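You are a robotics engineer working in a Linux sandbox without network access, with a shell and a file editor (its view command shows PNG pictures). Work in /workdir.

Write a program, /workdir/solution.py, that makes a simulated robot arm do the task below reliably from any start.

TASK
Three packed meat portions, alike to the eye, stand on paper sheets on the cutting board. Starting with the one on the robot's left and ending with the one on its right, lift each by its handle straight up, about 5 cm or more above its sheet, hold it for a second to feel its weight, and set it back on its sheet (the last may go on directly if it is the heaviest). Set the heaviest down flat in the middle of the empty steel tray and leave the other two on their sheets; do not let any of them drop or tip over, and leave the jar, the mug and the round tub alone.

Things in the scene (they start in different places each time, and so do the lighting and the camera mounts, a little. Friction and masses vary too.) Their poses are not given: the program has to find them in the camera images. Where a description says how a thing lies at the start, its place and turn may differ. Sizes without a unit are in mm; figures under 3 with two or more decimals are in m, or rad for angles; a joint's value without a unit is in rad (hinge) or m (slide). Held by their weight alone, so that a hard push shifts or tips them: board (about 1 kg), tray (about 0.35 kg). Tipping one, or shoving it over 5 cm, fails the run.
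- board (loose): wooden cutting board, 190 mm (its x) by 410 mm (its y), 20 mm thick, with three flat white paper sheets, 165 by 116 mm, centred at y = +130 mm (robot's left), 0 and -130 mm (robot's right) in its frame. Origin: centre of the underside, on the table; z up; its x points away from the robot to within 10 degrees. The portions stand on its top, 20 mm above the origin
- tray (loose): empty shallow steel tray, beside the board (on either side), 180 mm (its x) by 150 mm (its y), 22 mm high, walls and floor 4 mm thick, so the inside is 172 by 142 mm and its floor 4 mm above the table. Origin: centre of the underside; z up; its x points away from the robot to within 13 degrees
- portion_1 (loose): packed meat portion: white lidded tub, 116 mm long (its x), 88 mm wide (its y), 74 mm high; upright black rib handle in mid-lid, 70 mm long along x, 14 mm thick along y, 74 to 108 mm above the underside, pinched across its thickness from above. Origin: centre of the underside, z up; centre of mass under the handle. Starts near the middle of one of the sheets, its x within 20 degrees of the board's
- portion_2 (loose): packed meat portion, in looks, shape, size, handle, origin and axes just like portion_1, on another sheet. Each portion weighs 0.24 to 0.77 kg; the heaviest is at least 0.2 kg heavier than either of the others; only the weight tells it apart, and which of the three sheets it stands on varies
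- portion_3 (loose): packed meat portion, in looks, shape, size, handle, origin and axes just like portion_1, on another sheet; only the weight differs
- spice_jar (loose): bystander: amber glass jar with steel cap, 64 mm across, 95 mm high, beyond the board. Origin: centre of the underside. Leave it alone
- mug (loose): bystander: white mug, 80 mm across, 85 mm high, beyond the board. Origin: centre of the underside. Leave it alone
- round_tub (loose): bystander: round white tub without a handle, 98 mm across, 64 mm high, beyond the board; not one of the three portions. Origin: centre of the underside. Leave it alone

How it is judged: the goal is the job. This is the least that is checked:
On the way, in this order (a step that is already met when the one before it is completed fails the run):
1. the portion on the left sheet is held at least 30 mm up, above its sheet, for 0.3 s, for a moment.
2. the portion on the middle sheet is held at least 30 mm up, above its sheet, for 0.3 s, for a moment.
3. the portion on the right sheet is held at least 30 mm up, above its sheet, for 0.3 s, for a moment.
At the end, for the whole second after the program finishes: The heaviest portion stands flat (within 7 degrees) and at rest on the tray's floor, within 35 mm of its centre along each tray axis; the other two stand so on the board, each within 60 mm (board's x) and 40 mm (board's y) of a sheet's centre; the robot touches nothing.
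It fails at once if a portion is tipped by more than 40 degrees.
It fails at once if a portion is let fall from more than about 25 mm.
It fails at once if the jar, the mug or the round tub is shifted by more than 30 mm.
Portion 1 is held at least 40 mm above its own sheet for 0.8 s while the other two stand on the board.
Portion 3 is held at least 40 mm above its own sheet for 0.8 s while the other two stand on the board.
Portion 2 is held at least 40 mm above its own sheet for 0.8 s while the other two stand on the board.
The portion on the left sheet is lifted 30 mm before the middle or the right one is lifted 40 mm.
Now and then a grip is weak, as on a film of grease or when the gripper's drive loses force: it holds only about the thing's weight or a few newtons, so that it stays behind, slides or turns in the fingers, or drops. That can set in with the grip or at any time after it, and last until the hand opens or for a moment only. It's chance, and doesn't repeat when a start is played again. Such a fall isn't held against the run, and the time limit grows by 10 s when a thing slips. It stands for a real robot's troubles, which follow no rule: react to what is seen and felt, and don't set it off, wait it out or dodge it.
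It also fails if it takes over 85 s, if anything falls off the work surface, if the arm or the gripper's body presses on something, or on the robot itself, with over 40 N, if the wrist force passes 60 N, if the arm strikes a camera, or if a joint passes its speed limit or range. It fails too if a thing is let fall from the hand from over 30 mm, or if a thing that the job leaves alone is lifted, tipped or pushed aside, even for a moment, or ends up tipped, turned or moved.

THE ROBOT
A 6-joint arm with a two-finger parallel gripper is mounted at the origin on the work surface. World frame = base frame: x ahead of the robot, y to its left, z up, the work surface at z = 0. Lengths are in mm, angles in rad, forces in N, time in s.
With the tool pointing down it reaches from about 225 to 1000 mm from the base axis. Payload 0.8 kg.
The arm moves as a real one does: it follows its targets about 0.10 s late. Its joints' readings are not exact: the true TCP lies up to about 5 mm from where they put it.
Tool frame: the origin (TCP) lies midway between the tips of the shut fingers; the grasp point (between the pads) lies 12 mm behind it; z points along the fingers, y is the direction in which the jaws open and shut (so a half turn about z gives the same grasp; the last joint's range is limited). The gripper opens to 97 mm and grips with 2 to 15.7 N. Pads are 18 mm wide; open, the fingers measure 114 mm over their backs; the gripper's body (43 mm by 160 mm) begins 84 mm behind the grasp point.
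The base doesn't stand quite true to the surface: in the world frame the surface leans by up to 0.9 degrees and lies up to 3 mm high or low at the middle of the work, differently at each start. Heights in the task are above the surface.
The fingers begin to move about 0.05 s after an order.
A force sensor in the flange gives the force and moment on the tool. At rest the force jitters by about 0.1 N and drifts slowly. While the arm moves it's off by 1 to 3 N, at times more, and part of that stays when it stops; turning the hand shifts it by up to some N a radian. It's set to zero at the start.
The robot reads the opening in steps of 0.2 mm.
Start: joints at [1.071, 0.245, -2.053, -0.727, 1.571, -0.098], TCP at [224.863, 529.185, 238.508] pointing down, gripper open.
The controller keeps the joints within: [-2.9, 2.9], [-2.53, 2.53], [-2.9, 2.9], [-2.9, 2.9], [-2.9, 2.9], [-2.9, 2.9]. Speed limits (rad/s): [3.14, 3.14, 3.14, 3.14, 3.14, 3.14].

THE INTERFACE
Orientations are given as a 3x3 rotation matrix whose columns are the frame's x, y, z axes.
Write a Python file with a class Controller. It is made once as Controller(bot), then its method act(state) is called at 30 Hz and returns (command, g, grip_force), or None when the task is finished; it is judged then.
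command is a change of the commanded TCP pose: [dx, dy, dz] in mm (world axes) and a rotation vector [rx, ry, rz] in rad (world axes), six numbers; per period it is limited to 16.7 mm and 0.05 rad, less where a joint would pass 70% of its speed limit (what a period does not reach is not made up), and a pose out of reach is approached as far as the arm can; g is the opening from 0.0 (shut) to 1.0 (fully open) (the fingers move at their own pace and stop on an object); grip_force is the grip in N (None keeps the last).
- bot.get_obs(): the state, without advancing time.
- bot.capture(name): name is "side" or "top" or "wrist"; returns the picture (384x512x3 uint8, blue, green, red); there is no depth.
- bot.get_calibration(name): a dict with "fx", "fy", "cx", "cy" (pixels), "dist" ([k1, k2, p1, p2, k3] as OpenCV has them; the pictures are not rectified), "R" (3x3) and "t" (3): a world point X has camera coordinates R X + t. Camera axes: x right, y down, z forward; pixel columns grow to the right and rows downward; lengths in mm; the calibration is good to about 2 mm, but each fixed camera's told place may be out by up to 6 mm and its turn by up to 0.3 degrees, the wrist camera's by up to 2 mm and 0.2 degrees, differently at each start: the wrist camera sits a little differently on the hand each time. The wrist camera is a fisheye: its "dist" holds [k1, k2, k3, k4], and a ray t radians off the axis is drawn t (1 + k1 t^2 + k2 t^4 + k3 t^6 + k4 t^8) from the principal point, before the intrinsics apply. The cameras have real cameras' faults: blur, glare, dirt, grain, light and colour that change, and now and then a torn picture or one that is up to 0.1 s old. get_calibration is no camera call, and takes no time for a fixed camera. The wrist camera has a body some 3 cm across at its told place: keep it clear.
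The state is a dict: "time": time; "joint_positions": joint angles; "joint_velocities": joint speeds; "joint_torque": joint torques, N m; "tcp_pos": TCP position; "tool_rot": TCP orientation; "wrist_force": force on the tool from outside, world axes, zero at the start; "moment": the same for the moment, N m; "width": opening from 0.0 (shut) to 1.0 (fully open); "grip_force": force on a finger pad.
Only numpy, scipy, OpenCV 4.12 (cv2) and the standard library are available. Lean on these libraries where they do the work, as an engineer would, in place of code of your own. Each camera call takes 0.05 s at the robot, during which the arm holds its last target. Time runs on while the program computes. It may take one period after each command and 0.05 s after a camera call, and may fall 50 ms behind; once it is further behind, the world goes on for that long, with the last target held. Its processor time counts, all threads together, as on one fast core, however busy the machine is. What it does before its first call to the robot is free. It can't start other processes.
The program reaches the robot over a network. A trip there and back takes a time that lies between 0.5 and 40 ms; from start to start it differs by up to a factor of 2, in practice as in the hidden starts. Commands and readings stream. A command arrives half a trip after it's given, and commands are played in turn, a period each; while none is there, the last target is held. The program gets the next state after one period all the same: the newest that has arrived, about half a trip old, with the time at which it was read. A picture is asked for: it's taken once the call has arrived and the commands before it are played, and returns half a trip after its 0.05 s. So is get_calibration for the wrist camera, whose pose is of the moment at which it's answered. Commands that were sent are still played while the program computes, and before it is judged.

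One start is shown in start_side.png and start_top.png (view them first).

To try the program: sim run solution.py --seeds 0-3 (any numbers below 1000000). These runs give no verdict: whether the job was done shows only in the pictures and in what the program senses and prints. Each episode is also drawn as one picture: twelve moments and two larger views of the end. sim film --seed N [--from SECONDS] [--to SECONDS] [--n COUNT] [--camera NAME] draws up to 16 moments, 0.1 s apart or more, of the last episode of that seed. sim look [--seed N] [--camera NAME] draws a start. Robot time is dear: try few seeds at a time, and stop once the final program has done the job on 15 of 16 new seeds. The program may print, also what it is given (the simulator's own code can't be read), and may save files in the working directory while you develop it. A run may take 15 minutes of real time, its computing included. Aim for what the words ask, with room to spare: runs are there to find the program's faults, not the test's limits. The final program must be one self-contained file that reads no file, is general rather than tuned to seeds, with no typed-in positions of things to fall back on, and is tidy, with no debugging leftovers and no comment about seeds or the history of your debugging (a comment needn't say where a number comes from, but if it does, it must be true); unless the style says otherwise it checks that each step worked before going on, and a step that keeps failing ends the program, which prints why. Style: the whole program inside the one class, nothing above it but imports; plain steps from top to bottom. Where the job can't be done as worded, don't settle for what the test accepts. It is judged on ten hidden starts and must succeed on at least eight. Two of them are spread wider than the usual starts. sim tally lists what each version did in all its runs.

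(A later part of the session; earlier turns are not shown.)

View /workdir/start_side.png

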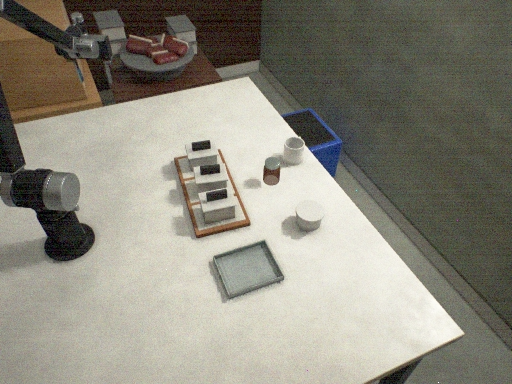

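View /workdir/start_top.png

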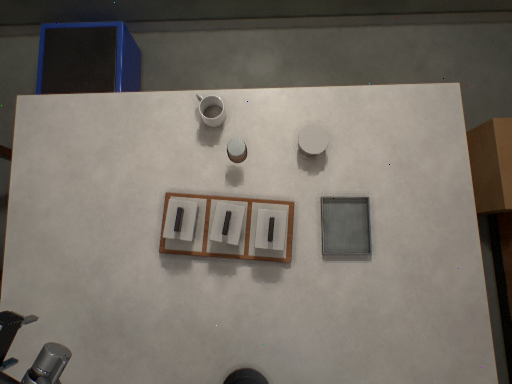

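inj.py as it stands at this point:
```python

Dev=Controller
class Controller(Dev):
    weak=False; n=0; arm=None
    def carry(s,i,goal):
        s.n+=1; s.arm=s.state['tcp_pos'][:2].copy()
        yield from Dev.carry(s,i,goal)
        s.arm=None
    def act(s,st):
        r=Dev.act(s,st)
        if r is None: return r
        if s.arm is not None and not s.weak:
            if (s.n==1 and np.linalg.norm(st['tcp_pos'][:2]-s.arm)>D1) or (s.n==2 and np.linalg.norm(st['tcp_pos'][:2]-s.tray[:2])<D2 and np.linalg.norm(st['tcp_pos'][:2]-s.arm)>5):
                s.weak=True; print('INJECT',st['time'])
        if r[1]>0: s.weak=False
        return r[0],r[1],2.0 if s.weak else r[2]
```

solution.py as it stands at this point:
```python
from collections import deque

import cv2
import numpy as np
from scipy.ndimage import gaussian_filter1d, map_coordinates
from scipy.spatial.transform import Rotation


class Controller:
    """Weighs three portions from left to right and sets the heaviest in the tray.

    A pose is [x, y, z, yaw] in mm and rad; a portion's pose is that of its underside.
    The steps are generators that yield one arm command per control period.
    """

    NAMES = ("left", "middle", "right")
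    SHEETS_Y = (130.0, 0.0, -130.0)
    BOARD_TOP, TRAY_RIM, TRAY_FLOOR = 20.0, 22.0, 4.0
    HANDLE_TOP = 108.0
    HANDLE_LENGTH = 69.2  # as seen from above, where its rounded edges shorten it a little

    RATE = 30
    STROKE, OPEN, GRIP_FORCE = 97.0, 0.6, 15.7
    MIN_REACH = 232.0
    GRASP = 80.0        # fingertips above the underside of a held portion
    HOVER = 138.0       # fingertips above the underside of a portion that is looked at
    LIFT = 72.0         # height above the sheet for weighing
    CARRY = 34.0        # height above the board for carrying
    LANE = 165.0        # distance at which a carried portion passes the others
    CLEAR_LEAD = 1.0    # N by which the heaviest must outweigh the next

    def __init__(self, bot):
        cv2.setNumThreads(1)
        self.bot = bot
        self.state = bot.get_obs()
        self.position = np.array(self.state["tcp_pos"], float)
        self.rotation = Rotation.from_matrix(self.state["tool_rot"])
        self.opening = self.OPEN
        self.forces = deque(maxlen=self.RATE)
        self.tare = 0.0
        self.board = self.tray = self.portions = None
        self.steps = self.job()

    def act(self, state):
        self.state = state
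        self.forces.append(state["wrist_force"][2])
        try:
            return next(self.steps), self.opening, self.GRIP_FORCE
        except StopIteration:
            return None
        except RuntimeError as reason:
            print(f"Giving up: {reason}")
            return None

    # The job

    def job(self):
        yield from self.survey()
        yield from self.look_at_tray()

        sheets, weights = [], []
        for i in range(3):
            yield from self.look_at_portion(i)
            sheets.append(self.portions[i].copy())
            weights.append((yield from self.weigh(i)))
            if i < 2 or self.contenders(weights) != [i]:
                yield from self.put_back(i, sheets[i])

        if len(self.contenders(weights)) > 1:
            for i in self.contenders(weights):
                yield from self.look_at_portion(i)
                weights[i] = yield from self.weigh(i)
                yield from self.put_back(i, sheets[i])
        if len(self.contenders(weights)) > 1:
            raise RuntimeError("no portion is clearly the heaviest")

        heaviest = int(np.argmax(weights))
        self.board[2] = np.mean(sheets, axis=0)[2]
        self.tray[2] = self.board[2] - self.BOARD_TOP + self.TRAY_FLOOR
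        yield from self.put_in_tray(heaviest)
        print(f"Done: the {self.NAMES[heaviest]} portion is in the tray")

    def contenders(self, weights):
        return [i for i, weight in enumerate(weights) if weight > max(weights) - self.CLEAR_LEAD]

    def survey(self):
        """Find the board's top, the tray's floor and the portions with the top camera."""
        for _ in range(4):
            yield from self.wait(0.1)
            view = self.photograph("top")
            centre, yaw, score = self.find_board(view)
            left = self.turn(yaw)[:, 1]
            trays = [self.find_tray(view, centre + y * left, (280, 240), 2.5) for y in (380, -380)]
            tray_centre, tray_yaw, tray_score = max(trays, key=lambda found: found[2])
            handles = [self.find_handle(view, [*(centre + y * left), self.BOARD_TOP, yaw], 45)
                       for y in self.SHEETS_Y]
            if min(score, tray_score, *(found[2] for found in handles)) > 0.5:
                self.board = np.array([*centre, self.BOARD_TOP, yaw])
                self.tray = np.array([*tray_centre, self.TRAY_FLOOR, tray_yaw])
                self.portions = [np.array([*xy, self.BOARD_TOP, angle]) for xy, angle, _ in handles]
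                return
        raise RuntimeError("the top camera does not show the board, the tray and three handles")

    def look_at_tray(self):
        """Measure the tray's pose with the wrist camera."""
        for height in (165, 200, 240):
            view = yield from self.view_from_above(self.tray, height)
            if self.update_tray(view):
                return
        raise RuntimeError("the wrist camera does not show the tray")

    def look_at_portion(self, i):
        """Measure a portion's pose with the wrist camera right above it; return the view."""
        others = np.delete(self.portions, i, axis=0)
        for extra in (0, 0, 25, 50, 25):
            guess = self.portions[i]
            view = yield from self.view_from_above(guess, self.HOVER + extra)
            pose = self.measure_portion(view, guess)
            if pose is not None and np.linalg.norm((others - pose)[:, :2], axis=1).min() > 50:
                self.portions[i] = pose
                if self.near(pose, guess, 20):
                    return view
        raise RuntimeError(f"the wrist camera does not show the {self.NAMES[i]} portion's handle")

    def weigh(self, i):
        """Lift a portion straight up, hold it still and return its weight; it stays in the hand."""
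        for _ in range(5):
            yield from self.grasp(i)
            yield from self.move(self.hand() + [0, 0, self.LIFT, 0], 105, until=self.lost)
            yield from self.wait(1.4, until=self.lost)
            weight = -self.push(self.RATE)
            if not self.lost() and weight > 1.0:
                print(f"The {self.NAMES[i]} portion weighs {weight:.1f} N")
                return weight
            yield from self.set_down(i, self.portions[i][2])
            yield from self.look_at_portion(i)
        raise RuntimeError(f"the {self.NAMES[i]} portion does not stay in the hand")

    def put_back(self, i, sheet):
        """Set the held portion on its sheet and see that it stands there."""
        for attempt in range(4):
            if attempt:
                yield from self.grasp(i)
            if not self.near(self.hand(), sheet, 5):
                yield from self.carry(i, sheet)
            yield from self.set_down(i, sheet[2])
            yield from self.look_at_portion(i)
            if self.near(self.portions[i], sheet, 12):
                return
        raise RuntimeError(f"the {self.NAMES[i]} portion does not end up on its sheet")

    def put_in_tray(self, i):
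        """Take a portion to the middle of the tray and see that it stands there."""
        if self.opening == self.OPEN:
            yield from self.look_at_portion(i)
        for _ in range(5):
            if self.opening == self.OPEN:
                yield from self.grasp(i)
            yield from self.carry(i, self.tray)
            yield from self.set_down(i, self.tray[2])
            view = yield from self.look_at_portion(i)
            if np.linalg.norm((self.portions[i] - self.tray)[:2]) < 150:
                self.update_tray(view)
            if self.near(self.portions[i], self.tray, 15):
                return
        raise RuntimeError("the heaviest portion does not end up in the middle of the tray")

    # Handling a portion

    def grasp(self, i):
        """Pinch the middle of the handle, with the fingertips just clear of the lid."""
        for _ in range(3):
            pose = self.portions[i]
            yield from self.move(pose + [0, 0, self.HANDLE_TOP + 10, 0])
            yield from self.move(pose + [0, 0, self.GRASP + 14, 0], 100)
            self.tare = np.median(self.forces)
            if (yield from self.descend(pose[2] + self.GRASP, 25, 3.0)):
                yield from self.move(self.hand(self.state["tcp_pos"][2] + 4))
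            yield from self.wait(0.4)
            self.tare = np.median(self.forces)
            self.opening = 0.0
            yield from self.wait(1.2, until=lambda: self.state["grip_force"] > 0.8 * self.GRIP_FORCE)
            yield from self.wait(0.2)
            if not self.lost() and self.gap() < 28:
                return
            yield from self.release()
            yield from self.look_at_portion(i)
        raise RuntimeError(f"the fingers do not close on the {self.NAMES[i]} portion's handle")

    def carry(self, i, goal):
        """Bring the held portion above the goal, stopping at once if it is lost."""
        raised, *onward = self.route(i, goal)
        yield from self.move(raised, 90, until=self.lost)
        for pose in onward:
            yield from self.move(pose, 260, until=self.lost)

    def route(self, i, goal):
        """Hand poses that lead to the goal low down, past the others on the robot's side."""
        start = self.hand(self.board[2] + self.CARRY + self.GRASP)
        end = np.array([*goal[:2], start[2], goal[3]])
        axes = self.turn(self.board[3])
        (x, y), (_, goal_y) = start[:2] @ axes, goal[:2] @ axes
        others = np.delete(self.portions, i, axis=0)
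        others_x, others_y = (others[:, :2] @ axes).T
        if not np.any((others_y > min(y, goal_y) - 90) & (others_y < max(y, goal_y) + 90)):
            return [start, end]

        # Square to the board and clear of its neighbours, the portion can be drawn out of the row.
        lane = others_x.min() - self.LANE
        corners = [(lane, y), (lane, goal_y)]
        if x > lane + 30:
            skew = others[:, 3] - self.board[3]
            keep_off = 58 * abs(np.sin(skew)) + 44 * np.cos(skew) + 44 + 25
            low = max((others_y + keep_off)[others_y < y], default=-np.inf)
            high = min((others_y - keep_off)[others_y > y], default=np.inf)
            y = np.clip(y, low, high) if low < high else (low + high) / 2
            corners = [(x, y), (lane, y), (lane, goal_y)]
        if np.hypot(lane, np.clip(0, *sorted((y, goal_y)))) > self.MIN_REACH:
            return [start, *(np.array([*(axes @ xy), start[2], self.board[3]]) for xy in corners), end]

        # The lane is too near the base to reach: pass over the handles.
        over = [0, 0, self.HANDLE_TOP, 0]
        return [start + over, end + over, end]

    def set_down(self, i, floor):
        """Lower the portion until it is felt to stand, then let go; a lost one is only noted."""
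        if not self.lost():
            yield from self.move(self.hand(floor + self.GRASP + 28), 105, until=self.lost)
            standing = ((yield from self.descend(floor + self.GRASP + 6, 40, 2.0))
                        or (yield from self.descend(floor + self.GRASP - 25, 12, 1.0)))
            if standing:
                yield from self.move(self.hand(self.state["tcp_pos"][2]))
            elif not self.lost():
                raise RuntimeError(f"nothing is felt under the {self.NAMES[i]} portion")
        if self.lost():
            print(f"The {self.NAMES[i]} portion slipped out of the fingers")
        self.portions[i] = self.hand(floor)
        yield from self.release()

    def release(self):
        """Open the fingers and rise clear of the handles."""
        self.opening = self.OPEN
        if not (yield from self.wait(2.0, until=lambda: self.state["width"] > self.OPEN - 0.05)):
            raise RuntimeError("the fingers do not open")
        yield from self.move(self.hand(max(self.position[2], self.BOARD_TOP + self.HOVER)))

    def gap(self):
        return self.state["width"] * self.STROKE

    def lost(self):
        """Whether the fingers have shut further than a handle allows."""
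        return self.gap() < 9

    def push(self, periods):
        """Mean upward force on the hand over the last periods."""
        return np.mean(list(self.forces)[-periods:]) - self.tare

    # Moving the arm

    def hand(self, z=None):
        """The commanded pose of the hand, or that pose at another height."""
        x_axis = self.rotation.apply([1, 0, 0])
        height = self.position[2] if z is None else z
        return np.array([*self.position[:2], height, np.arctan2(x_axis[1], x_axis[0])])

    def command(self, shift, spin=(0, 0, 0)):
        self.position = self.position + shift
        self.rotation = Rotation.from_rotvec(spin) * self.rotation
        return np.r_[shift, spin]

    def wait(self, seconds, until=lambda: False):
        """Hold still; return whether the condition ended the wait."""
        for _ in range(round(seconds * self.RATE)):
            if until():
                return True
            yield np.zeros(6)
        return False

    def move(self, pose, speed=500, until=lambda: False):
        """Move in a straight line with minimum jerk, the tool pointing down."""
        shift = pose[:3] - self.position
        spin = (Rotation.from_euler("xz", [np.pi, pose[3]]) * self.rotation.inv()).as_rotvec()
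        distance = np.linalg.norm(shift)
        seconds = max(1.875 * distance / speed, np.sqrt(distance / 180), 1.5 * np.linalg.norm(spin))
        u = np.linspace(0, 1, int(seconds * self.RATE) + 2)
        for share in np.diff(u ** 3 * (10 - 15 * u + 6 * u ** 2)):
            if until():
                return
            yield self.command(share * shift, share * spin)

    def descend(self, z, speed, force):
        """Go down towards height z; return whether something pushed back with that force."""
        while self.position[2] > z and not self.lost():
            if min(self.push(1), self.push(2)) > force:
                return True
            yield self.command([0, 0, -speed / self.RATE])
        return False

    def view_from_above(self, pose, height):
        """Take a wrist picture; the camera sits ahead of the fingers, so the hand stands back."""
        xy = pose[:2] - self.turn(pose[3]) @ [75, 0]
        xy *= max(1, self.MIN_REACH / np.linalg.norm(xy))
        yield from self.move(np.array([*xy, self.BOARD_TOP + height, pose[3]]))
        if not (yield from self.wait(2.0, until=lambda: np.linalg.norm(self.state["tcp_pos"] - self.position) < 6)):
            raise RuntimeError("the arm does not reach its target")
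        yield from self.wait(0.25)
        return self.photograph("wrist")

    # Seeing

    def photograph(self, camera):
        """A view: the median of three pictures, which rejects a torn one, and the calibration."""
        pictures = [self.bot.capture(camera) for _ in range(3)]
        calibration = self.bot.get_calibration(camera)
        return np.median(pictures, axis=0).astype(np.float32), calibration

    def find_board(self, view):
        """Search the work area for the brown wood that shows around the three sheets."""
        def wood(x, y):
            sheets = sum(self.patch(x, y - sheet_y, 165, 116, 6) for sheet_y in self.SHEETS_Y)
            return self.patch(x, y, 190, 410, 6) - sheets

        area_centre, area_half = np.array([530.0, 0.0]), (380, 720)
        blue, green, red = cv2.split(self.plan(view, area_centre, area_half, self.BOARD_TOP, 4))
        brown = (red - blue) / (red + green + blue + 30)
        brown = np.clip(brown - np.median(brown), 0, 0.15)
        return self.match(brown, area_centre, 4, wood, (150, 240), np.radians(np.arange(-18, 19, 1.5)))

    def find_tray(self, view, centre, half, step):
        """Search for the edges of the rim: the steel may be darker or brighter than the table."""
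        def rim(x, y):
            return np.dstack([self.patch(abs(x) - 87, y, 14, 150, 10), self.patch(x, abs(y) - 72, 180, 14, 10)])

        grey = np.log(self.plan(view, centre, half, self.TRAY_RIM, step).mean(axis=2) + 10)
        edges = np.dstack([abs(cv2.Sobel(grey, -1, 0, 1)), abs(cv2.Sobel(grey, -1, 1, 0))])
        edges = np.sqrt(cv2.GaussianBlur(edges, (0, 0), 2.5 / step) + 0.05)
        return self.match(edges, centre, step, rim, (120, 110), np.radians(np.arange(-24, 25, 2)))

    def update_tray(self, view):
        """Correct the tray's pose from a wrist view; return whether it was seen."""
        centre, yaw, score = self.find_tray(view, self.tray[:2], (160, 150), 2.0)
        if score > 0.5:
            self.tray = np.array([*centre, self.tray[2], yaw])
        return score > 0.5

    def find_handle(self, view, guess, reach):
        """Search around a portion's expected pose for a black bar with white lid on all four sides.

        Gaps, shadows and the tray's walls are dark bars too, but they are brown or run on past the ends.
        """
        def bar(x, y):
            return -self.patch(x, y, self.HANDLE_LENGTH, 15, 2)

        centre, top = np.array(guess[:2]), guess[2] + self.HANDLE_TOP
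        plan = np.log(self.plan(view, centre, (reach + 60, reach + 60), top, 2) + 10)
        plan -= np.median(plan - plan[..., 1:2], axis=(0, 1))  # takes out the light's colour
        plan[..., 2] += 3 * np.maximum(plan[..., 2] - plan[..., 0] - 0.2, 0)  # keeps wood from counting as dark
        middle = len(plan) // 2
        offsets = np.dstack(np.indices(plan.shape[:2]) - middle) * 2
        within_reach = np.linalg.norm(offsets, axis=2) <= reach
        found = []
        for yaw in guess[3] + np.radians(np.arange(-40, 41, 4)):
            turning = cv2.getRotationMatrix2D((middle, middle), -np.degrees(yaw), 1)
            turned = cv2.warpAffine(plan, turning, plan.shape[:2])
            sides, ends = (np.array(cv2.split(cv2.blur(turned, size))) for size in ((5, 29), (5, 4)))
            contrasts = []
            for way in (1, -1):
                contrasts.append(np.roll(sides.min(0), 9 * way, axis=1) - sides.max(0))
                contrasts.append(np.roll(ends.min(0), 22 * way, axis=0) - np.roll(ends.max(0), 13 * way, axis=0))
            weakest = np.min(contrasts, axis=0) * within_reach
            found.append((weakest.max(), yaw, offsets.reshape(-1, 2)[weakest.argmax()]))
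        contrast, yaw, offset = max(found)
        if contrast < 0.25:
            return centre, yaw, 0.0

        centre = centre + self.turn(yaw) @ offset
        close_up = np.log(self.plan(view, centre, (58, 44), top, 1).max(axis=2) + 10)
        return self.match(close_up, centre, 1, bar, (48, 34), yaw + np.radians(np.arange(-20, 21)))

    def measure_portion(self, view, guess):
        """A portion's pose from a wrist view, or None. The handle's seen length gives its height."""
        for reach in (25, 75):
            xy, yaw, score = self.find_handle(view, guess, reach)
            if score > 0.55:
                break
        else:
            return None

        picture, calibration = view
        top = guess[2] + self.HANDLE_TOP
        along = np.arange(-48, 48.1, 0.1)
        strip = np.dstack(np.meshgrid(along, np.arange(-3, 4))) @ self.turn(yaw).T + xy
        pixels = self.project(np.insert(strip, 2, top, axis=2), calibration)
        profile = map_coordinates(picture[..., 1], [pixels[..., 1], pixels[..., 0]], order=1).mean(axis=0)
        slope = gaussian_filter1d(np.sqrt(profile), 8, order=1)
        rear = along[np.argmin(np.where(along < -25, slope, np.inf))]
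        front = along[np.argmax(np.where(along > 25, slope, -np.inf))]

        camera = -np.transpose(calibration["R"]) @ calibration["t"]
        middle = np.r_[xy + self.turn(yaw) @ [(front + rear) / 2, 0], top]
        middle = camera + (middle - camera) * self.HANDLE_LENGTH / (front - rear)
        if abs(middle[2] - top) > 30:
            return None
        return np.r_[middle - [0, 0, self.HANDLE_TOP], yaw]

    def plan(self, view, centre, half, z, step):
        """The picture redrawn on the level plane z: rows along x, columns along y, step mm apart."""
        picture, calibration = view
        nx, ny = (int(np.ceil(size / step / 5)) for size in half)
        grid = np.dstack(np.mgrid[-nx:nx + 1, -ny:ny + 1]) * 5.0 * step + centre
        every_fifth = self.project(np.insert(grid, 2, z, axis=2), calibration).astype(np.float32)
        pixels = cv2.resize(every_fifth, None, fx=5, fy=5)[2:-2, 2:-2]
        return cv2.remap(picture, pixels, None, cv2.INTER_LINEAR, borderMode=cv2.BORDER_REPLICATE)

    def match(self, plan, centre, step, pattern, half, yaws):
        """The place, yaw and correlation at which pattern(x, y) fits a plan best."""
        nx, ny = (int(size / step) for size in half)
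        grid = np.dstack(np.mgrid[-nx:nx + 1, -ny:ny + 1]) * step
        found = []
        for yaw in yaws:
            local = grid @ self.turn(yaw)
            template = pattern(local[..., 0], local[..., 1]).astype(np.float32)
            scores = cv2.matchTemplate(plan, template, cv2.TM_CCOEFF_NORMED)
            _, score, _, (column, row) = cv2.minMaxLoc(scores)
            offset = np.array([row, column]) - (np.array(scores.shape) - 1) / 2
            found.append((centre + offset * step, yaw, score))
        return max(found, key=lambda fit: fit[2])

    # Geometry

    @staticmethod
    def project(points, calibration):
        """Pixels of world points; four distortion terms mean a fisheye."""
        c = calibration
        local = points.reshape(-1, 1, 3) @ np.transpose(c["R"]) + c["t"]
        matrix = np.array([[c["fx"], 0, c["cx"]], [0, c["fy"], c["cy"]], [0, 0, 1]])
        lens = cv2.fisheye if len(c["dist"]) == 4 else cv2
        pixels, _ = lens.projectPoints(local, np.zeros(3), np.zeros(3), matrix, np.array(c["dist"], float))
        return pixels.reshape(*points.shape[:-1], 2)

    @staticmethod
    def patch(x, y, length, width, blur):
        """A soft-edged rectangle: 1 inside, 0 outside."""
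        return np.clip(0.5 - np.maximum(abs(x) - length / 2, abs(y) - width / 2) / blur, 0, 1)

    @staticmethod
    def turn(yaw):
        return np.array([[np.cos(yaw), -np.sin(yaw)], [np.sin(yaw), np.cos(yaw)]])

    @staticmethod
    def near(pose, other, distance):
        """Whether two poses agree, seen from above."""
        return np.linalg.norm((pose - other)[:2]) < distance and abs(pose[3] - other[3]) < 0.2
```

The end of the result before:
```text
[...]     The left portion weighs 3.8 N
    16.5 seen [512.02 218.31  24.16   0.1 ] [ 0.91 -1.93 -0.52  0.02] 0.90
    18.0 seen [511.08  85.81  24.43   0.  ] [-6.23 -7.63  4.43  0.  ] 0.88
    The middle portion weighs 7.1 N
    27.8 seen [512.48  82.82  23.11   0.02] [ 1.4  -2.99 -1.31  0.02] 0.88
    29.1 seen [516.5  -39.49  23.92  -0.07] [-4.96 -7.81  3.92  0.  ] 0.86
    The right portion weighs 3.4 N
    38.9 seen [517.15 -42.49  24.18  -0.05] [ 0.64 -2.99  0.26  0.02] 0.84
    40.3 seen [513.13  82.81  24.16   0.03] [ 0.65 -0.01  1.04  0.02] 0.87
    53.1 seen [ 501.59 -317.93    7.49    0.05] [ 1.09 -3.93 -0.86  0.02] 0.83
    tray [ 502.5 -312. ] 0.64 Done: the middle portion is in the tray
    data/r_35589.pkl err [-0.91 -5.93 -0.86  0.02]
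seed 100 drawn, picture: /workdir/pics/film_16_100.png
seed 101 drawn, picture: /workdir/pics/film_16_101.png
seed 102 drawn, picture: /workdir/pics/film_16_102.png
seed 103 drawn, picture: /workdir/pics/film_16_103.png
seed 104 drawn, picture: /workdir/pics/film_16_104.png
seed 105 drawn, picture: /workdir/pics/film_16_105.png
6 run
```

```bash
cd /workdir; python3 - <<'E'
s=open('solution.py').read()
s=s.replace("""        raised, *onward = self.route(i, goal)
        yield from self.move(raised, 90, until=self.lost)
        for pose in onward:
""","""        height = self.board[2] + self.CARRY + self.GRASP
        yield from self.move(self.hand(height), 90, until=self.lost)
        yield from self.wait(0.2, until=self.lost)
        if not self.lost() and self.has_slid(self.photograph("wrist")):
            print(f"The {self.NAMES[i]} portion slid in the fingers and is gripped anew")
            yield from self.set_down(i, self.portions[i][2])
            yield from self.look_at_portion(i)
            yield from self.grasp(i)
            yield from self.move(self.hand(height), 90, until=self.lost)
        for pose in self.route(i, goal):
""")
s=s.replace("start = self.hand(self.board[2] + self.CARRY + self.GRASP)","start = self.hand()")
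s=s.replace("return [start, end]","return [end]").replace("return [start, *(np.array([*(axes @ xy), start[2], self.board[3]]) for xy in corners), end]","return [np.array([*(axes @ xy), start[2], self.board[3]]) for xy in corners] + [end]")
a=s.index("        picture, calibration = view\n        top ="); b=s.index("        slope = gauss")
s=s[:a]+"""        top = guess[2] + self.HANDLE_TOP
        along, profile = self.handle_profile(view, xy, top, yaw)
"""+s[b:]
s=s.replace("""        camera = -np.transpose(""","""        _, calibration = view
        camera = -np.transpose(""")
s=s.replace('''    def plan(self''','''    def has_slid(self, view):
        """Whether background shows where the rear end of a well-held handle would be."""
        x, y, z, yaw = self.hand()
        along, profile = self.handle_profile(view, (x, y), z - self.GRASP + self.HANDLE_TOP, yaw)
        background, rear, body = (np.median(profile[abs(along - at) < 2]) for at in (-42, -27, 5))
        return rear > 1.3 * body and rear > 0.6 * background

    def handle_profile(self, view, xy, top, yaw):
        """Distances along the middle line of a handle's top, and the brightness there."""
        picture, calibration = view
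        along = np.arange(-48, 48.1, 0.1)
        strip = np.dstack(np.meshgrid(along, np.arange(-3, 4))) @ self.turn(yaw).T + xy
        pixels = self.project(np.insert(strip, 2, top, axis=2), calibration)
        return along, map_coordinates(picture[..., 2], [pixels[..., 1], pixels[..., 0]], order=1).mean(axis=0)

    def plan(self''')
open('solution.py','w').write(s)
E
cat >> devtail.py <<'E'
    def has_slid(s,v):
        x,y,z,yaw=s.hand(); a,p=s.handle_profile(v,(x,y),z+28,yaw); r=Base.has_slid(s,v); print('slid',r,p[:600:30].round()); return r
E
cat > inj2.py <<'E'

Dev=Controller
class Controller(Dev):
    LANE=400.; n=0; z0=None
    def carry(s,i,goal):
        s.n+=1
        if s.n==1: s.z0=s.position[2]; yield from s.wait(.3); yield from s.move(s.hand(s.z0+16),60); yield from s.wait(.3); s.z0=None; yield from s.wait(.3)
        yield from Dev.carry(s,i,goal)
    def act(s,st):
        r=Dev.act(s,st)
        return r and (r[0],r[1],2.0 if s.z0 else r[2])
E
cat solution.py devtail.py inj2.py > dev3.py; sim run dev3.py --seeds 11
(cat solution.py devtail.py inj.py; echo "D1,D2=185,0") > dev2.py; sim run dev2.py --seeds 13
cat solution.py devtail.py > dev.py; sim run dev.py --seeds 7
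```

```text
seed 11: ran (66.4 s, 0.92 s of it while the program computed)
  peaks (forces smoothed over 0.04 s; joint_speed as a share of its limit): {'wrist_N': 27.03, 'joint_speed': 0.43}
  printed:
    tray [550.6  658.25] 0.43 tray [ 456.4  -102.75] 0.85 top 0.76 top 0.82 top 0.85 tray [ 458.4  -102.75] 0.81 5.8 seen [469.53 374.43  13.64   0.01] [ 4.51  7.51 -6.36 -0.05] 0.87
    The left portion weighs 2.9 N
    15.6 seen [469.54 374.41  12.81   0.01] [ 0.01 -0.02 -0.83  0.  ] 0.87
    17.1 seen [444.38 243.51  13.93  -0.1 ] [ 3.61  5.13 -6.07 -0.03] 0.83
    The middle portion slipped out of the fingers
    22.6 seen [442.38 240.4   13.93  -0.1 ] [-2.   -3.11  0.    0.  ] 0.83
    The middle portion weighs 7.0 N
    32.4 seen [443.75 239.89  13.93  -0.1 ] [ 1.37 -0.51  0.    0.  ] 0.85
    33.8 seen [432.82 124.61  15.07  -0.08] [ 3.52  2.11 -4.93 -0.02] 0.81
    The right portion weighs 3.7 N
    43.7 seen [433.23 123.78  14.52  -0.08] [ 0.41 -0.83 -0.55  0.  ] 0.82
    45.0 seen [444.77 240.31  14.21  -0.1 ] [1.02 0.42 0.28 0.  ] 0.85
    slid True [207. 211. 216. 221. 222. 225. 226. 228. 229.  79.  83.  78.  76.  74.  72.  71.  70.  65.  58.  51.]
    The middle portion slid in the fingers and is gripped anew
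    53.1 seen [447.12 240.63  13.65  -0.1 ] [ 2.34  0.32 -0.55  0.  ] 0.85
    64.7 seen [ 460.06 -104.     -0.3    -0.12] [ 1.66 -1.25  1.48  0.02] 0.84
    tray [ 456.4  -102.75] 0.59 Done: the middle portion is in the tray
    data/r_33459.pkl err [ 3.66 -1.25  1.48  0.02]
seed 11 drawn, picture: /workdir/pics/film_17_11.png
1 run
seed 13: ran (58.56 s, 0.78 s of it while the program computed)
  peaks (forces smoothed over 0.04 s; joint_speed as a share of its limit): {'wrist_N': 11.05, 'joint_speed': 0.31}
  printed:
    tray [512.31 219.83] 0.76 tray [ 580.19 -662.83] 0.33 top 0.78 top 0.84 top 0.82 tray [508.31 217.83] 0.87 4.8 seen [465.83 -21.62  22.63  -0.2 ] [-4.31 -0.59  2.63 -0.02] 0.82
    The left portion weighs 3.5 N
    14.5 seen [465.69 -23.89  22.63  -0.2 ] [-0.15 -2.27  0.    0.  ] 0.81
    16.0 seen [ 447.57 -142.84   22.37   -0.06] [-2.75 -3.98  2.37  0.  ] 0.84
    The middle portion weighs 7.8 N
    25.6 seen [ 447.86 -145.8    22.11   -0.06] [ 0.29 -2.96 -0.26  0.  ] 0.84
    27.0 seen [ 432.44 -271.82   21.06   -0.15] [-2.68 -4.37  1.06  0.  ] 0.84
    The right portion weighs 2.9 N
    36.7 seen [ 432.38 -274.61   21.06   -0.15] [-0.05 -2.78  0.    0.  ] 0.83
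    38.1 seen [ 448.37 -146.34   22.63   -0.06] [ 0.52 -0.54  0.53  0.  ] 0.84
    The middle portion slipped out of the fingers
    43.6 seen [ 446.98 -147.39   22.63   -0.06] [-1.39 -1.05 16.61 -0.  ] 0.80
    slid False [235. 236. 236. 236. 241.  63.  62.  57.  52.  49.  45.  41.  39.  37.  34.  32.  32.  33.  38.  45.]
    56.9 seen [508.99 215.91   7.45  -0.21] [ 0.68 -1.92  1.43  0.  ] 0.78
    tray [506.31 217.83] 0.60 Done: the middle portion is in the tray
    data/r_39452.pkl err [ 2.68 -1.92  1.43 -0.  ]
seed 13 drawn, picture: /workdir/pics/film_18_13.png
1 run
seed 7: ran (45.14 s, 1.02 s of it while the program computed)
  peaks (forces smoothed over 0.04 s; joint_speed as a share of its limit): {'wrist_N': 13.71, 'joint_speed': 0.36}
  printed:
    tray [441.81 252.83] 0.76 tray [ 412.19 -382.33] 0.24 top 0.90 top 0.90 top 0.93 tray [443.81 258.83] 0.89 4.3 seen [430.11  12.06  20.26  -0.13] [ 2.77  4.1   0.26 -0.  ] 0.87
    The left portion weighs 4.0 N
    14.0 seen [430.55  11.73  19.73  -0.13] [ 0.44 -0.33 -0.54  0.  ] 0.86
    15.5 seen [ 419.92 -114.28   19.73   -0.15] [ 3.2   2.41 -0.27  0.  ] 0.85
    The middle portion weighs 2.9 N
    25.3 seen [ 420.06 -115.45   18.66   -0.15] [ 0.14 -1.17 -1.08  0.  ] 0.85
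    26.8 seen [ 417.53 -242.31   17.57    0.1 ] [ 3.73  1.31 -2.43  0.  ] 0.90
    The right portion weighs 7.0 N
    slid False [172. 172. 169. 165. 148.  50.  51.  50.  50.  50.  50.  51.  50.  52.  53.  53.  53.  54.  56.  60.]
    43.4 seen [444.38 259.19   8.58   0.12] [ 0.57  0.36  5.39 -0.02] 0.93
    tray [441.81 258.83] 0.61 Done: the right portion is in the tray
    data/r_53871.pkl err [ 2.57  0.36  5.39 -0.02]
seed 7 drawn, picture: /workdir/pics/film_19_7.png
1 run
```

```bash
cd /workdir; python3 - <<'E'
import pickle,numpy as np
log=pickle.load(open('data/r_33459.pkl','rb'))[0]; l=max(log,key=lambda l:np.linalg.norm(l['wrist_force'])); print(l['time'],l['wrist_force'],l['tcp_pos'])
s=open('solution.py').read()
s=s.replace("""            if np.linalg.norm((self.portions[i] - self.tray)[:2]) < 150:
                self.update_tray(view)
            if self.near(self.portions[i], self.tray, 15):
                return
""","""            if self.near(self.portions[i], self.tray, 15):
                return
            if np.linalg.norm((self.portions[i] - self.tray)[:2]) < 150:
                self.update_tray(view)  # a falling portion may have shifted it
""")
s=s.replace("""        if score > 0.5:
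            self.tray =""","""        if score > 0.6:
            self.tray =""").replace("return score > 0.5","return score > 0.6").replace("self.GRASP + 6, 40","self.GRASP + 5, 30")
open('solution.py','w').write(s)
E
sed -i 's/s.n==1 and/not s.done and/; s/s.weak=True;/s.weak=s.done=True;/; s/weak=False; n=0/done=weak=False; n=0/' inj.py
(cat solution.py devtail.py inj.py; echo "D1,D2=260,0") > dev2.py; sim run dev2.py --seeds 7 | tee o.txt; cp $(grep -o '/workdir/pics/.*png' o.txt) a.png
```

View /workdir/a.png

```text
51.15 [-13.86129581  -2.08756844  28.48948042] [449.09021129 242.35114555 110.02139802]
seed 7: ran (52.88 s, 0.33 s of it while the program computed)
  peaks (forces smoothed over 0.04 s; joint_speed as a share of its limit): {'wrist_N': 13.27, 'joint_speed': 0.38}
  printed:
    tray [441.81 252.83] 0.76 tray [ 412.19 -382.33] 0.24 top 0.90 top 0.90 top 0.93 tray [443.81 258.83] 0.89 4.0 seen [430.11  12.06  20.26  -0.13] [ 2.77  4.1   0.26 -0.  ] 0.87
    The left portion weighs 3.5 N
    13.9 seen [430.51  11.73  20.    -0.13] [ 0.4  -0.33 -0.27  0.  ] 0.86
    15.3 seen [ 419.98 -114.16   20.     -0.15] [3.25 2.52 0.   0.  ] 0.84
    The middle portion weighs 2.9 N
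    25.2 seen [ 420.   -115.3    18.38   -0.15] [ 0.02 -1.14 -1.62  0.  ] 0.85
    26.6 seen [ 417.53 -242.31   17.56    0.1 ] [ 3.73  1.31 -2.44  0.  ] 0.90
    The right portion weighs 7.1 N
    slid False [173. 173. 171. 167. 146.  51.  51.  50.  50.  50.  50.  51.  51.  52.  53.  53.  53.  54.  56.  59.]
    INJECT 36.7333
    The right portion slipped out of the fingers
    38.6 seen [272.61  27.96   0.32   0.04] [  5.69 -14.8   -2.95   0.12] 0.93
    slid False [ 53.  63.  66. 112. 111.  63.  64.  64.  64.  64.  64.  64.  64.  63.  63.  64.  64.  64.  65.  66.]
    Giving up: the arm does not reach its target
    data/r_53871.pkl err [-0.  0.  0.  0.]
seed 7 drawn, picture: /workdir/pics/film_20_7.png
1 run
```

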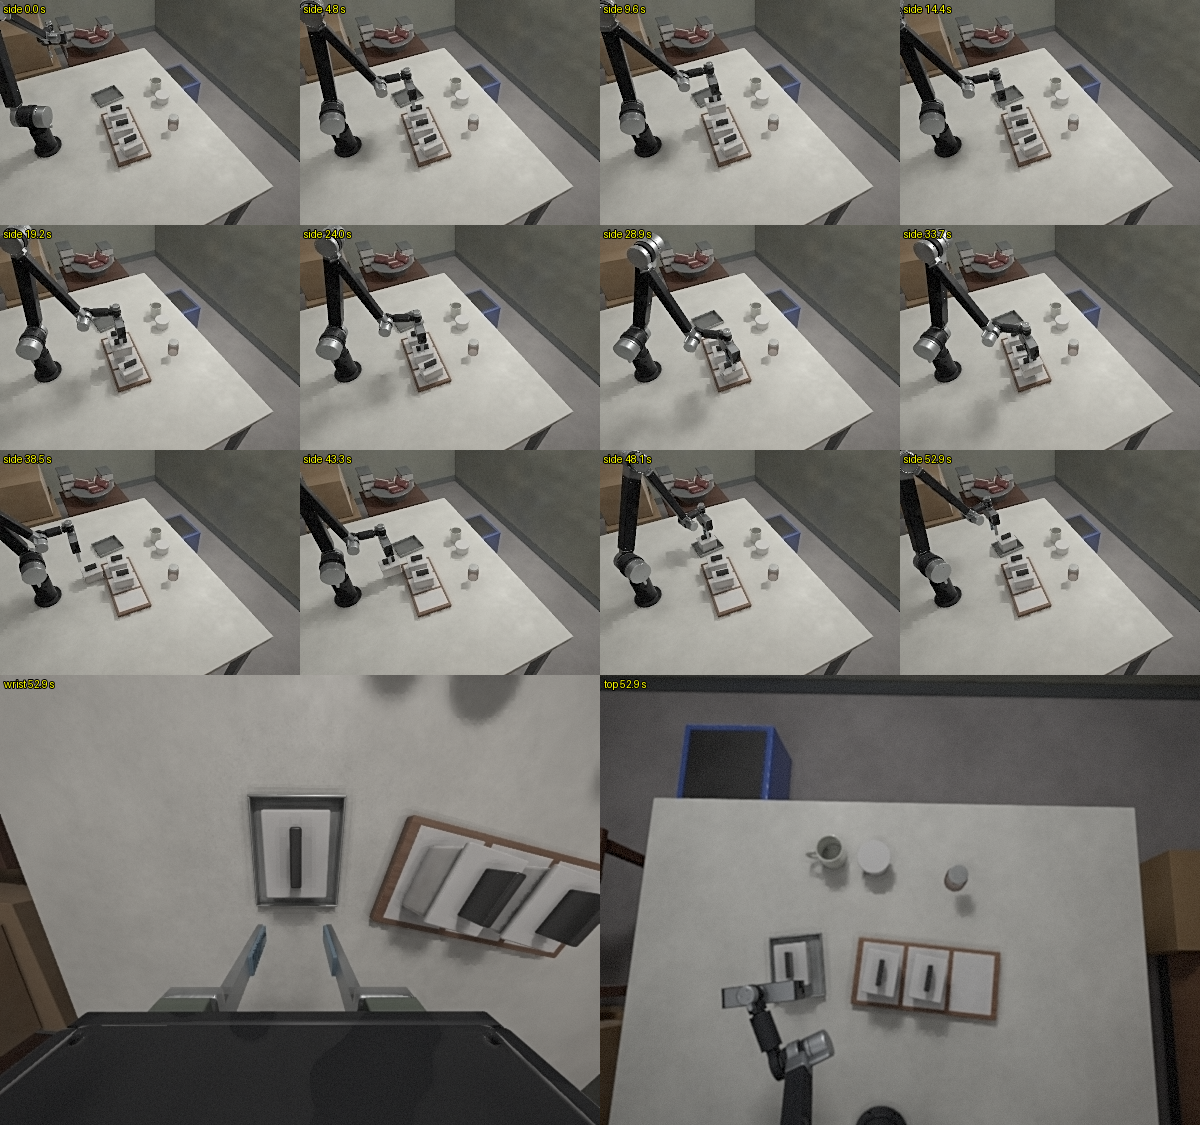

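```bash
cd /workdir; python3 - <<'E'
import pickle,numpy as np
np.set_printoptions(precision=2,suppress=True,linewidth=200)
log=pickle.load(open('data/r_53871.pkl','rb'))[0]
for l in log[::8]:
    if l['time']>34: print('%.1f'%l['time'],l['cmd'],l['tcp_pos']-l['cmd'],l['joint_positions'],l['tool_rot'][:,2]*57.3,l['wrist_force'])
E
```

```text
34.0 [ 397.25 -240.71  133.28] [15.93  0.59 -1.68] [-0.65  0.31 -2.38 -1.12  1.57 -0.57] [ -0.08   0.17 -57.3 ] [ 0.14 -5.37 -7.41]
34.3 [ 340.01 -236.21  133.28] [34.09 -1.38 -0.79] [-0.69  0.27 -2.46 -1.16  1.57 -0.62] [ -0.01   0.12 -57.3 ] [-0.94 -4.34 -7.6 ]
34.6 [ 277.3  -231.27  133.28] [31.61 -1.07 -0.53] [-0.79  0.19 -2.6  -1.21  1.57 -0.71] [ -0.03   0.14 -57.3 ] [-1.12 -3.51 -5.55]
34.8 [ 247.26 -228.91  133.28] [10.86  0.81 -0.28] [-0.89  0.13 -2.69 -1.24  1.57 -0.81] [ -0.02   0.14 -57.3 ] [-2.07 -5.01 -7.21]
35.1 [ 245.57 -228.54  133.28] [0.35 0.17 0.68] [-0.92  0.11 -2.71 -1.25  1.57 -0.84] [  0.11  -0.01 -57.3 ] [-0.18 -4.62 -6.4 ]
35.4 [ 246.   -223.16  133.28] [-0.64 -4.5   0.72] [-0.92  0.11 -2.71 -1.25  1.57 -0.84] [  0.12  -0.02 -57.3 ] [ 0.03 -5.18 -6.76]
35.6 [ 247.37 -205.76  133.28] [ -1.27 -11.24   0.81] [-0.9   0.1  -2.73 -1.26  1.57 -0.82] [  0.12  -0.03 -57.3 ] [-1.33 -4.6  -6.57]
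35.9 [ 249.92 -173.31  133.28] [ -1.3  -18.52   0.81] [-0.84  0.08 -2.76 -1.26  1.57 -0.76] [  0.12  -0.02 -57.3 ] [-1.27 -4.89 -6.76]
36.2 [ 253.64 -126.07  133.28] [ -1.8  -26.06   0.83] [-0.74  0.04 -2.8  -1.27  1.57 -0.66] [  0.13  -0.02 -57.3 ] [ 0.04 -5.75 -5.35]
36.4 [258.3  -66.84 133.28] [ -2.32 -32.09   0.87] [-0.58  0.   -2.84 -1.28  1.57 -0.5 ] [  0.15  -0.   -57.3 ] [-0.32 -4.02 -6.46]
36.7 [263.54  -0.2  133.28] [ -2.56 -35.57   1.04] [-0.35 -0.02 -2.87 -1.28  1.57 -0.27] [  0.21   0.01 -57.3 ] [-1.28 -4.76 -7.53]
37.0 [266.92  42.76 133.28] [ -3.28 -10.48   1.96] [-0.09 -0.02 -2.86 -1.28  1.57 -0.02] [  0.47   0.05 -57.3 ] [-0.75 -2.28  0.7 ]
37.2 [266.92  42.76 133.28] [-0.84  1.32  1.85] [-0.05 -0.01 -2.85 -1.28  1.57  0.03] [  0.43   0.03 -57.3 ] [-0.36 -5.02  0.31]
37.5 [266.92  42.76 141.85] [-0.24  1.14 -7.71] [-0.05 -0.01 -2.85 -1.28  1.57  0.03] [  0.08   0.   -57.3 ] [-0.62 -4.   -0.29]
37.8 [266.81  42.79 158.  ] [-0.32  1.1  -5.32] [-0.05 -0.13 -2.81 -1.11  1.57  0.03] [ -0.27   0.01 -57.3 ] [ 0.19 -3.59  0.58]
38.0 [238.24  52.43 158.  ] [24.66 -7.48  1.73] [-0.04 -0.17 -2.81 -1.07  1.57  0.04] [  0.17  -0.03 -57.3 ] [ 0.46 -5.68  0.76]
38.3 [224.91  56.93 158.  ] [ 5.56 -1.33  2.47] [-0.   -0.28 -2.86 -1.02  1.57  0.08] [  0.37  -0.02 -57.3 ] [-1.09 -3.71  0.95]
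38.6 [224.91  56.93 158.  ] [1.55 0.06 1.37] [ 0.   -0.29 -2.87 -1.01  1.57  0.08] [  0.19  -0.02 -57.3 ] [-0.44 -4.89 -0.31]
39.1 [241.81  46.66 143.94] [-12.85   9.99  14.55] [ 0.   -0.27 -2.87 -1.04  1.57  0.07] [  0.72  -0.01 -57.3 ] [-0.49 -3.13  0.89]
39.4 [271.15  28.84 119.54] [-13.25  10.3   13.14] [-0.07 -0.01 -2.88 -1.3   1.57 -0.08] [  0.42  -0.05 -57.3 ] [-1.21 -4.9   1.17]
39.6 [272.61  27.96 112.41] [-4.16  2.39  5.78] [-0.1   0.1  -2.87 -1.41  1.57 -0.14] [ -0.18  -0.   -57.3 ] [-0.72 -3.94  1.25]
39.9 [272.61  27.96  94.4 ] [ 4.84  0.93 10.98] [-0.1   0.23 -2.89 -1.56  1.57 -0.15] [  0.93  -0.11 -57.29] [-1.17 -5.33  0.32]
40.2 [272.61  27.96  88.49] [3.95 0.99 6.57] [-0.1   0.31 -2.9  -1.64  1.57 -0.15] [  0.48  -0.07 -57.3 ] [-0.39 -3.59  0.66]
40.4 [272.61  27.96  81.82] [4.3  0.95 6.37] [-0.1   0.36 -2.9  -1.69  1.57 -0.15] [  0.1   -0.03 -57.3 ] [-0.81 -4.85 -0.21]
40.7 [272.61  27.96  80.16] [4.99 0.88 2.56] [-0.1   0.39 -2.9  -1.72  1.57 -0.14] [ -0.19   0.   -57.3 ] [-0.4  -4.1  -0.05]
41.0 [272.61  27.96  80.16] [5.18 0.86 2.67] [-0.1   0.39 -2.9  -1.72  1.57 -0.14] [ -0.14  -0.   -57.3 ] [-0.34 -4.42  0.12]
41.2 [272.61  27.96  80.16] [5.18 0.86 2.67] [-0.1   0.39 -2.9  -1.72  1.57 -0.14] [ -0.14  -0.   -57.3 ] [-0.12 -4.56  0.33]
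41.5 [272.61  27.96  80.16] [5.23 0.43 2.72] [-0.1   0.39 -2.9  -1.72  1.57 -0.14] [ -0.13  -0.12 -57.3 ] [ 0.16 -4.79 -0.61]
41.8 [272.61  27.96  83.48] [ 4.94  0.48 -0.58] [-0.1   0.39 -2.9  -1.72  1.57 -0.14] [ -0.17  -0.11 -57.3 ] [ 1.53 -4.47 -2.61]
42.0 [272.61  27.96 100.91] [ -2.33   1.3  -10.79] [-0.1   0.31 -2.9  -1.62  1.57 -0.14] [ -1.12   0.01 -57.29] [-0.46 -3.98 -7.3 ]
42.3 [272.61  27.96 122.89] [ -2.45   1.31 -11.53] [-0.1   0.15 -2.87 -1.43  1.57 -0.14] [ -0.99  -0.01 -57.29] [-0.36 -4.2  -7.8 ]
42.6 [272.61  27.96 132.96] [-2.09  1.28 -3.78] [-0.1   0.02 -2.85 -1.28  1.57 -0.14] [ -0.78  -0.03 -57.29] [-0.29 -4.25 -6.72]
42.8 [272.61  27.96 133.28] [2.43 0.97 1.54] [-0.1  -0.   -2.83 -1.25  1.57 -0.14] [ -0.39  -0.02 -57.3 ] [-1.03 -4.48 -6.68]
43.3 [265.8   28.51 133.28] [12.04  0.27  4.09] [-0.1  -0.01 -2.83 -1.25  1.57 -0.08] [  0.14  -0.04 -57.3 ] [-0.73 -4.81 -6.89]
43.6 [266.52  37.56 133.28] [ 7.73 -7.56  4.53] [-0.1  -0.02 -2.83 -1.25  1.57 -0.02] [  0.22  -0.06 -57.3 ] [-0.85 -4.82 -7.72]
43.9 [269.46  75.02 133.28] [  0.96 -23.31   3.49] [-0.02 -0.01 -2.84 -1.25  1.57  0.07] [  0.01  -0.04 -57.3 ] [-1.64 -5.37 -6.58]
44.1 [274.35 137.05 133.28] [ -0.97 -35.62   3.21] [ 0.16  0.02 -2.8  -1.25  1.57  0.24] [ -0.07  -0.01 -57.3 ] [-0.37 -6.91 -6.38]
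44.4 [279.58 203.56 133.28] [ -0.7  -35.98   3.35] [ 0.37  0.08 -2.73 -1.24  1.57  0.45] [ -0.1   0.  -57.3] [-0.33 -4.81 -6.1 ]
44.7 [283.38 251.85 133.28] [  0.48 -24.1    3.48] [ 0.52  0.14 -2.64 -1.21  1.57  0.6 ] [ -0.11   0.02 -57.3 ] [-1.09 -4.8  -7.19]
44.9 [284.84 270.4  133.28] [ 2.88 -7.06  3.45] [ 0.6   0.18 -2.58 -1.19  1.57  0.67] [ -0.09   0.02 -57.3 ] [-1.28 -4.27 -6.92]
45.2 [286.9  271.18 133.28] [2.59 0.6  2.92] [ 0.61  0.19 -2.57 -1.19  1.57  0.69] [ -0.13  -0.01 -57.3 ] [-0.7  -4.46 -6.96]
45.5 [320.54 268.53 133.28] [-20.18   4.16   2.85] [ 0.6   0.2  -2.55 -1.18  1.57  0.65] [ -0.16  -0.02 -57.3 ] [-2.63 -5.84 -5.74]
45.7 [385.36 263.43 133.28] [-32.81   5.71   2.89] [ 0.52  0.26 -2.46 -1.14  1.57  0.51] [ -0.15  -0.01 -57.3 ] [-1.09 -4.82 -7.21]
46.0 [434.61 259.55 133.28] [-18.11   4.92   2.84] [ 0.45  0.32 -2.34 -1.09  1.57  0.35] [ -0.11   0.02 -57.3 ] [ 0.28 -2.97 -4.49]
46.3 [443.81 258.83 133.16] [2.95 2.63 2.77] [ 0.42  0.35 -2.28 -1.07  1.57  0.28] [ -0.12   0.02 -57.3 ] [ 0.81 -4.4  -7.52]
46.5 [443.81 258.83 113.55] [ 6.97  2.52 17.78] [ 0.42  0.37 -2.28 -1.08  1.57  0.28] [  0.16   0.12 -57.3 ] [ 0.72 -3.02 -6.21]
46.8 [443.81 258.83 106.28] [5.85 1.4  6.55] [ 0.42  0.41 -2.29 -1.13  1.57  0.28] [ -0.15  -0.03 -57.3 ] [-0.19 -3.71 -6.57]
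47.1 [443.81 258.83  98.28] [5.64 1.15 7.58] [ 0.42  0.43 -2.3  -1.16  1.57  0.28] [ -0.04  -0.01 -57.3 ] [ 0.08 -3.1  -6.47]
47.3 [443.81 258.83  90.28] [5.32 1.   7.26] [ 0.42  0.45 -2.3  -1.18  1.57  0.28] [ -0.08  -0.03 -57.3 ] [ 0.2  -3.7  -5.17]
47.6 [443.81 258.83  85.88] [5.47 0.99 4.79] [ 0.42  0.47 -2.31 -1.2   1.57  0.28] [ -0.03  -0.02 -57.3 ] [-0.7  -4.86 -1.  ]
47.9 [443.81 258.83  90.58] [ 6.52  1.48 -0.  ] [ 0.42  0.47 -2.3  -1.21  1.57  0.28] [  0.19   0.09 -57.3 ] [ 0.84 -3.13  5.4 ]
48.1 [443.81 258.83  90.58] [4.49 0.52 0.53] [ 0.42  0.46 -2.31 -1.19  1.57  0.28] [ -0.27  -0.13 -57.3 ] [-0.16 -3.83 -0.01]
48.4 [443.81 258.83  98.53] [ 4.59  0.56 -5.52] [ 0.42  0.46 -2.31 -1.19  1.57  0.28] [ -0.17  -0.09 -57.3 ] [-0.39 -3.53 -0.17]
48.7 [443.81 258.83 145.56] [  1.98  -0.59 -26.32] [ 0.42  0.39 -2.3  -1.1   1.57  0.28] [ -0.55  -0.25 -57.3 ] [ 0.12 -3.64 -0.72]
48.9 [443.18 258.74 158.  ] [4.7  0.43 1.84] [ 0.42  0.3  -2.27 -1.    1.57  0.28] [ -0.    -0.01 -57.3 ] [-0.83 -4.73 -0.1 ]
49.2 [406.68 253.61 158.  ] [35.2   3.67  4.11] [ 0.42  0.29 -2.28 -1.    1.57  0.28] [  0.06   0.01 -57.3 ] [ 1.41 -3.99 -0.14]
49.5 [370.18 248.48 158.  ] [21.72  1.12  3.74] [ 0.45  0.22 -2.39 -1.03  1.57  0.31] [ -0.06  -0.04 -57.3 ] [-0.69 -4.68  1.15]
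49.7 [369.54 248.39 158.  ] [6.74 0.37 3.7 ] [ 0.46  0.2  -2.42 -1.05  1.57  0.32] [ -0.01  -0.02 -57.3 ] [ 0.63 -4.09 -0.09]
50.0 [369.54 248.39 158.  ] [5.7  0.88 3.34] [ 0.46  0.2  -2.42 -1.05  1.57  0.32] [ -0.04  -0.03 -57.3 ] [ 0.19 -4.52  0.45]
50.3 [369.54 248.39 158.  ] [5.27 1.01 3.16] [ 0.46  0.2  -2.42 -1.05  1.57  0.32] [ -0.07  -0.02 -57.3 ] [ 0.07 -4.39  0.27]
50.5 [369.54 248.39 158.  ] [5.2  1.   3.12] [ 0.46  0.2  -2.42 -1.05  1.57  0.32] [ -0.07  -0.02 -57.3 ] [ 0.05 -4.35  0.4 ]
50.8 [369.54 248.39 158.  ] [5.18 0.99 3.12] [ 0.46  0.2  -2.42 -1.05  1.57  0.32] [ -0.07  -0.02 -57.3 ] [-0.22 -4.28  0.16]
51.1 [369.54 248.39 158.  ] [5.18 0.99 3.11] [ 0.46  0.2  -2.42 -1.05  1.57  0.32] [ -0.07  -0.02 -57.3 ] [-0.29 -4.63  0.31]
51.3 [369.54 248.39 158.  ] [5.18 0.99 3.11] [ 0.46  0.2  -2.42 -1.05  1.57  0.32] [ -0.07  -0.02 -57.3 ] [ 0.23 -4.5   0.31]
```

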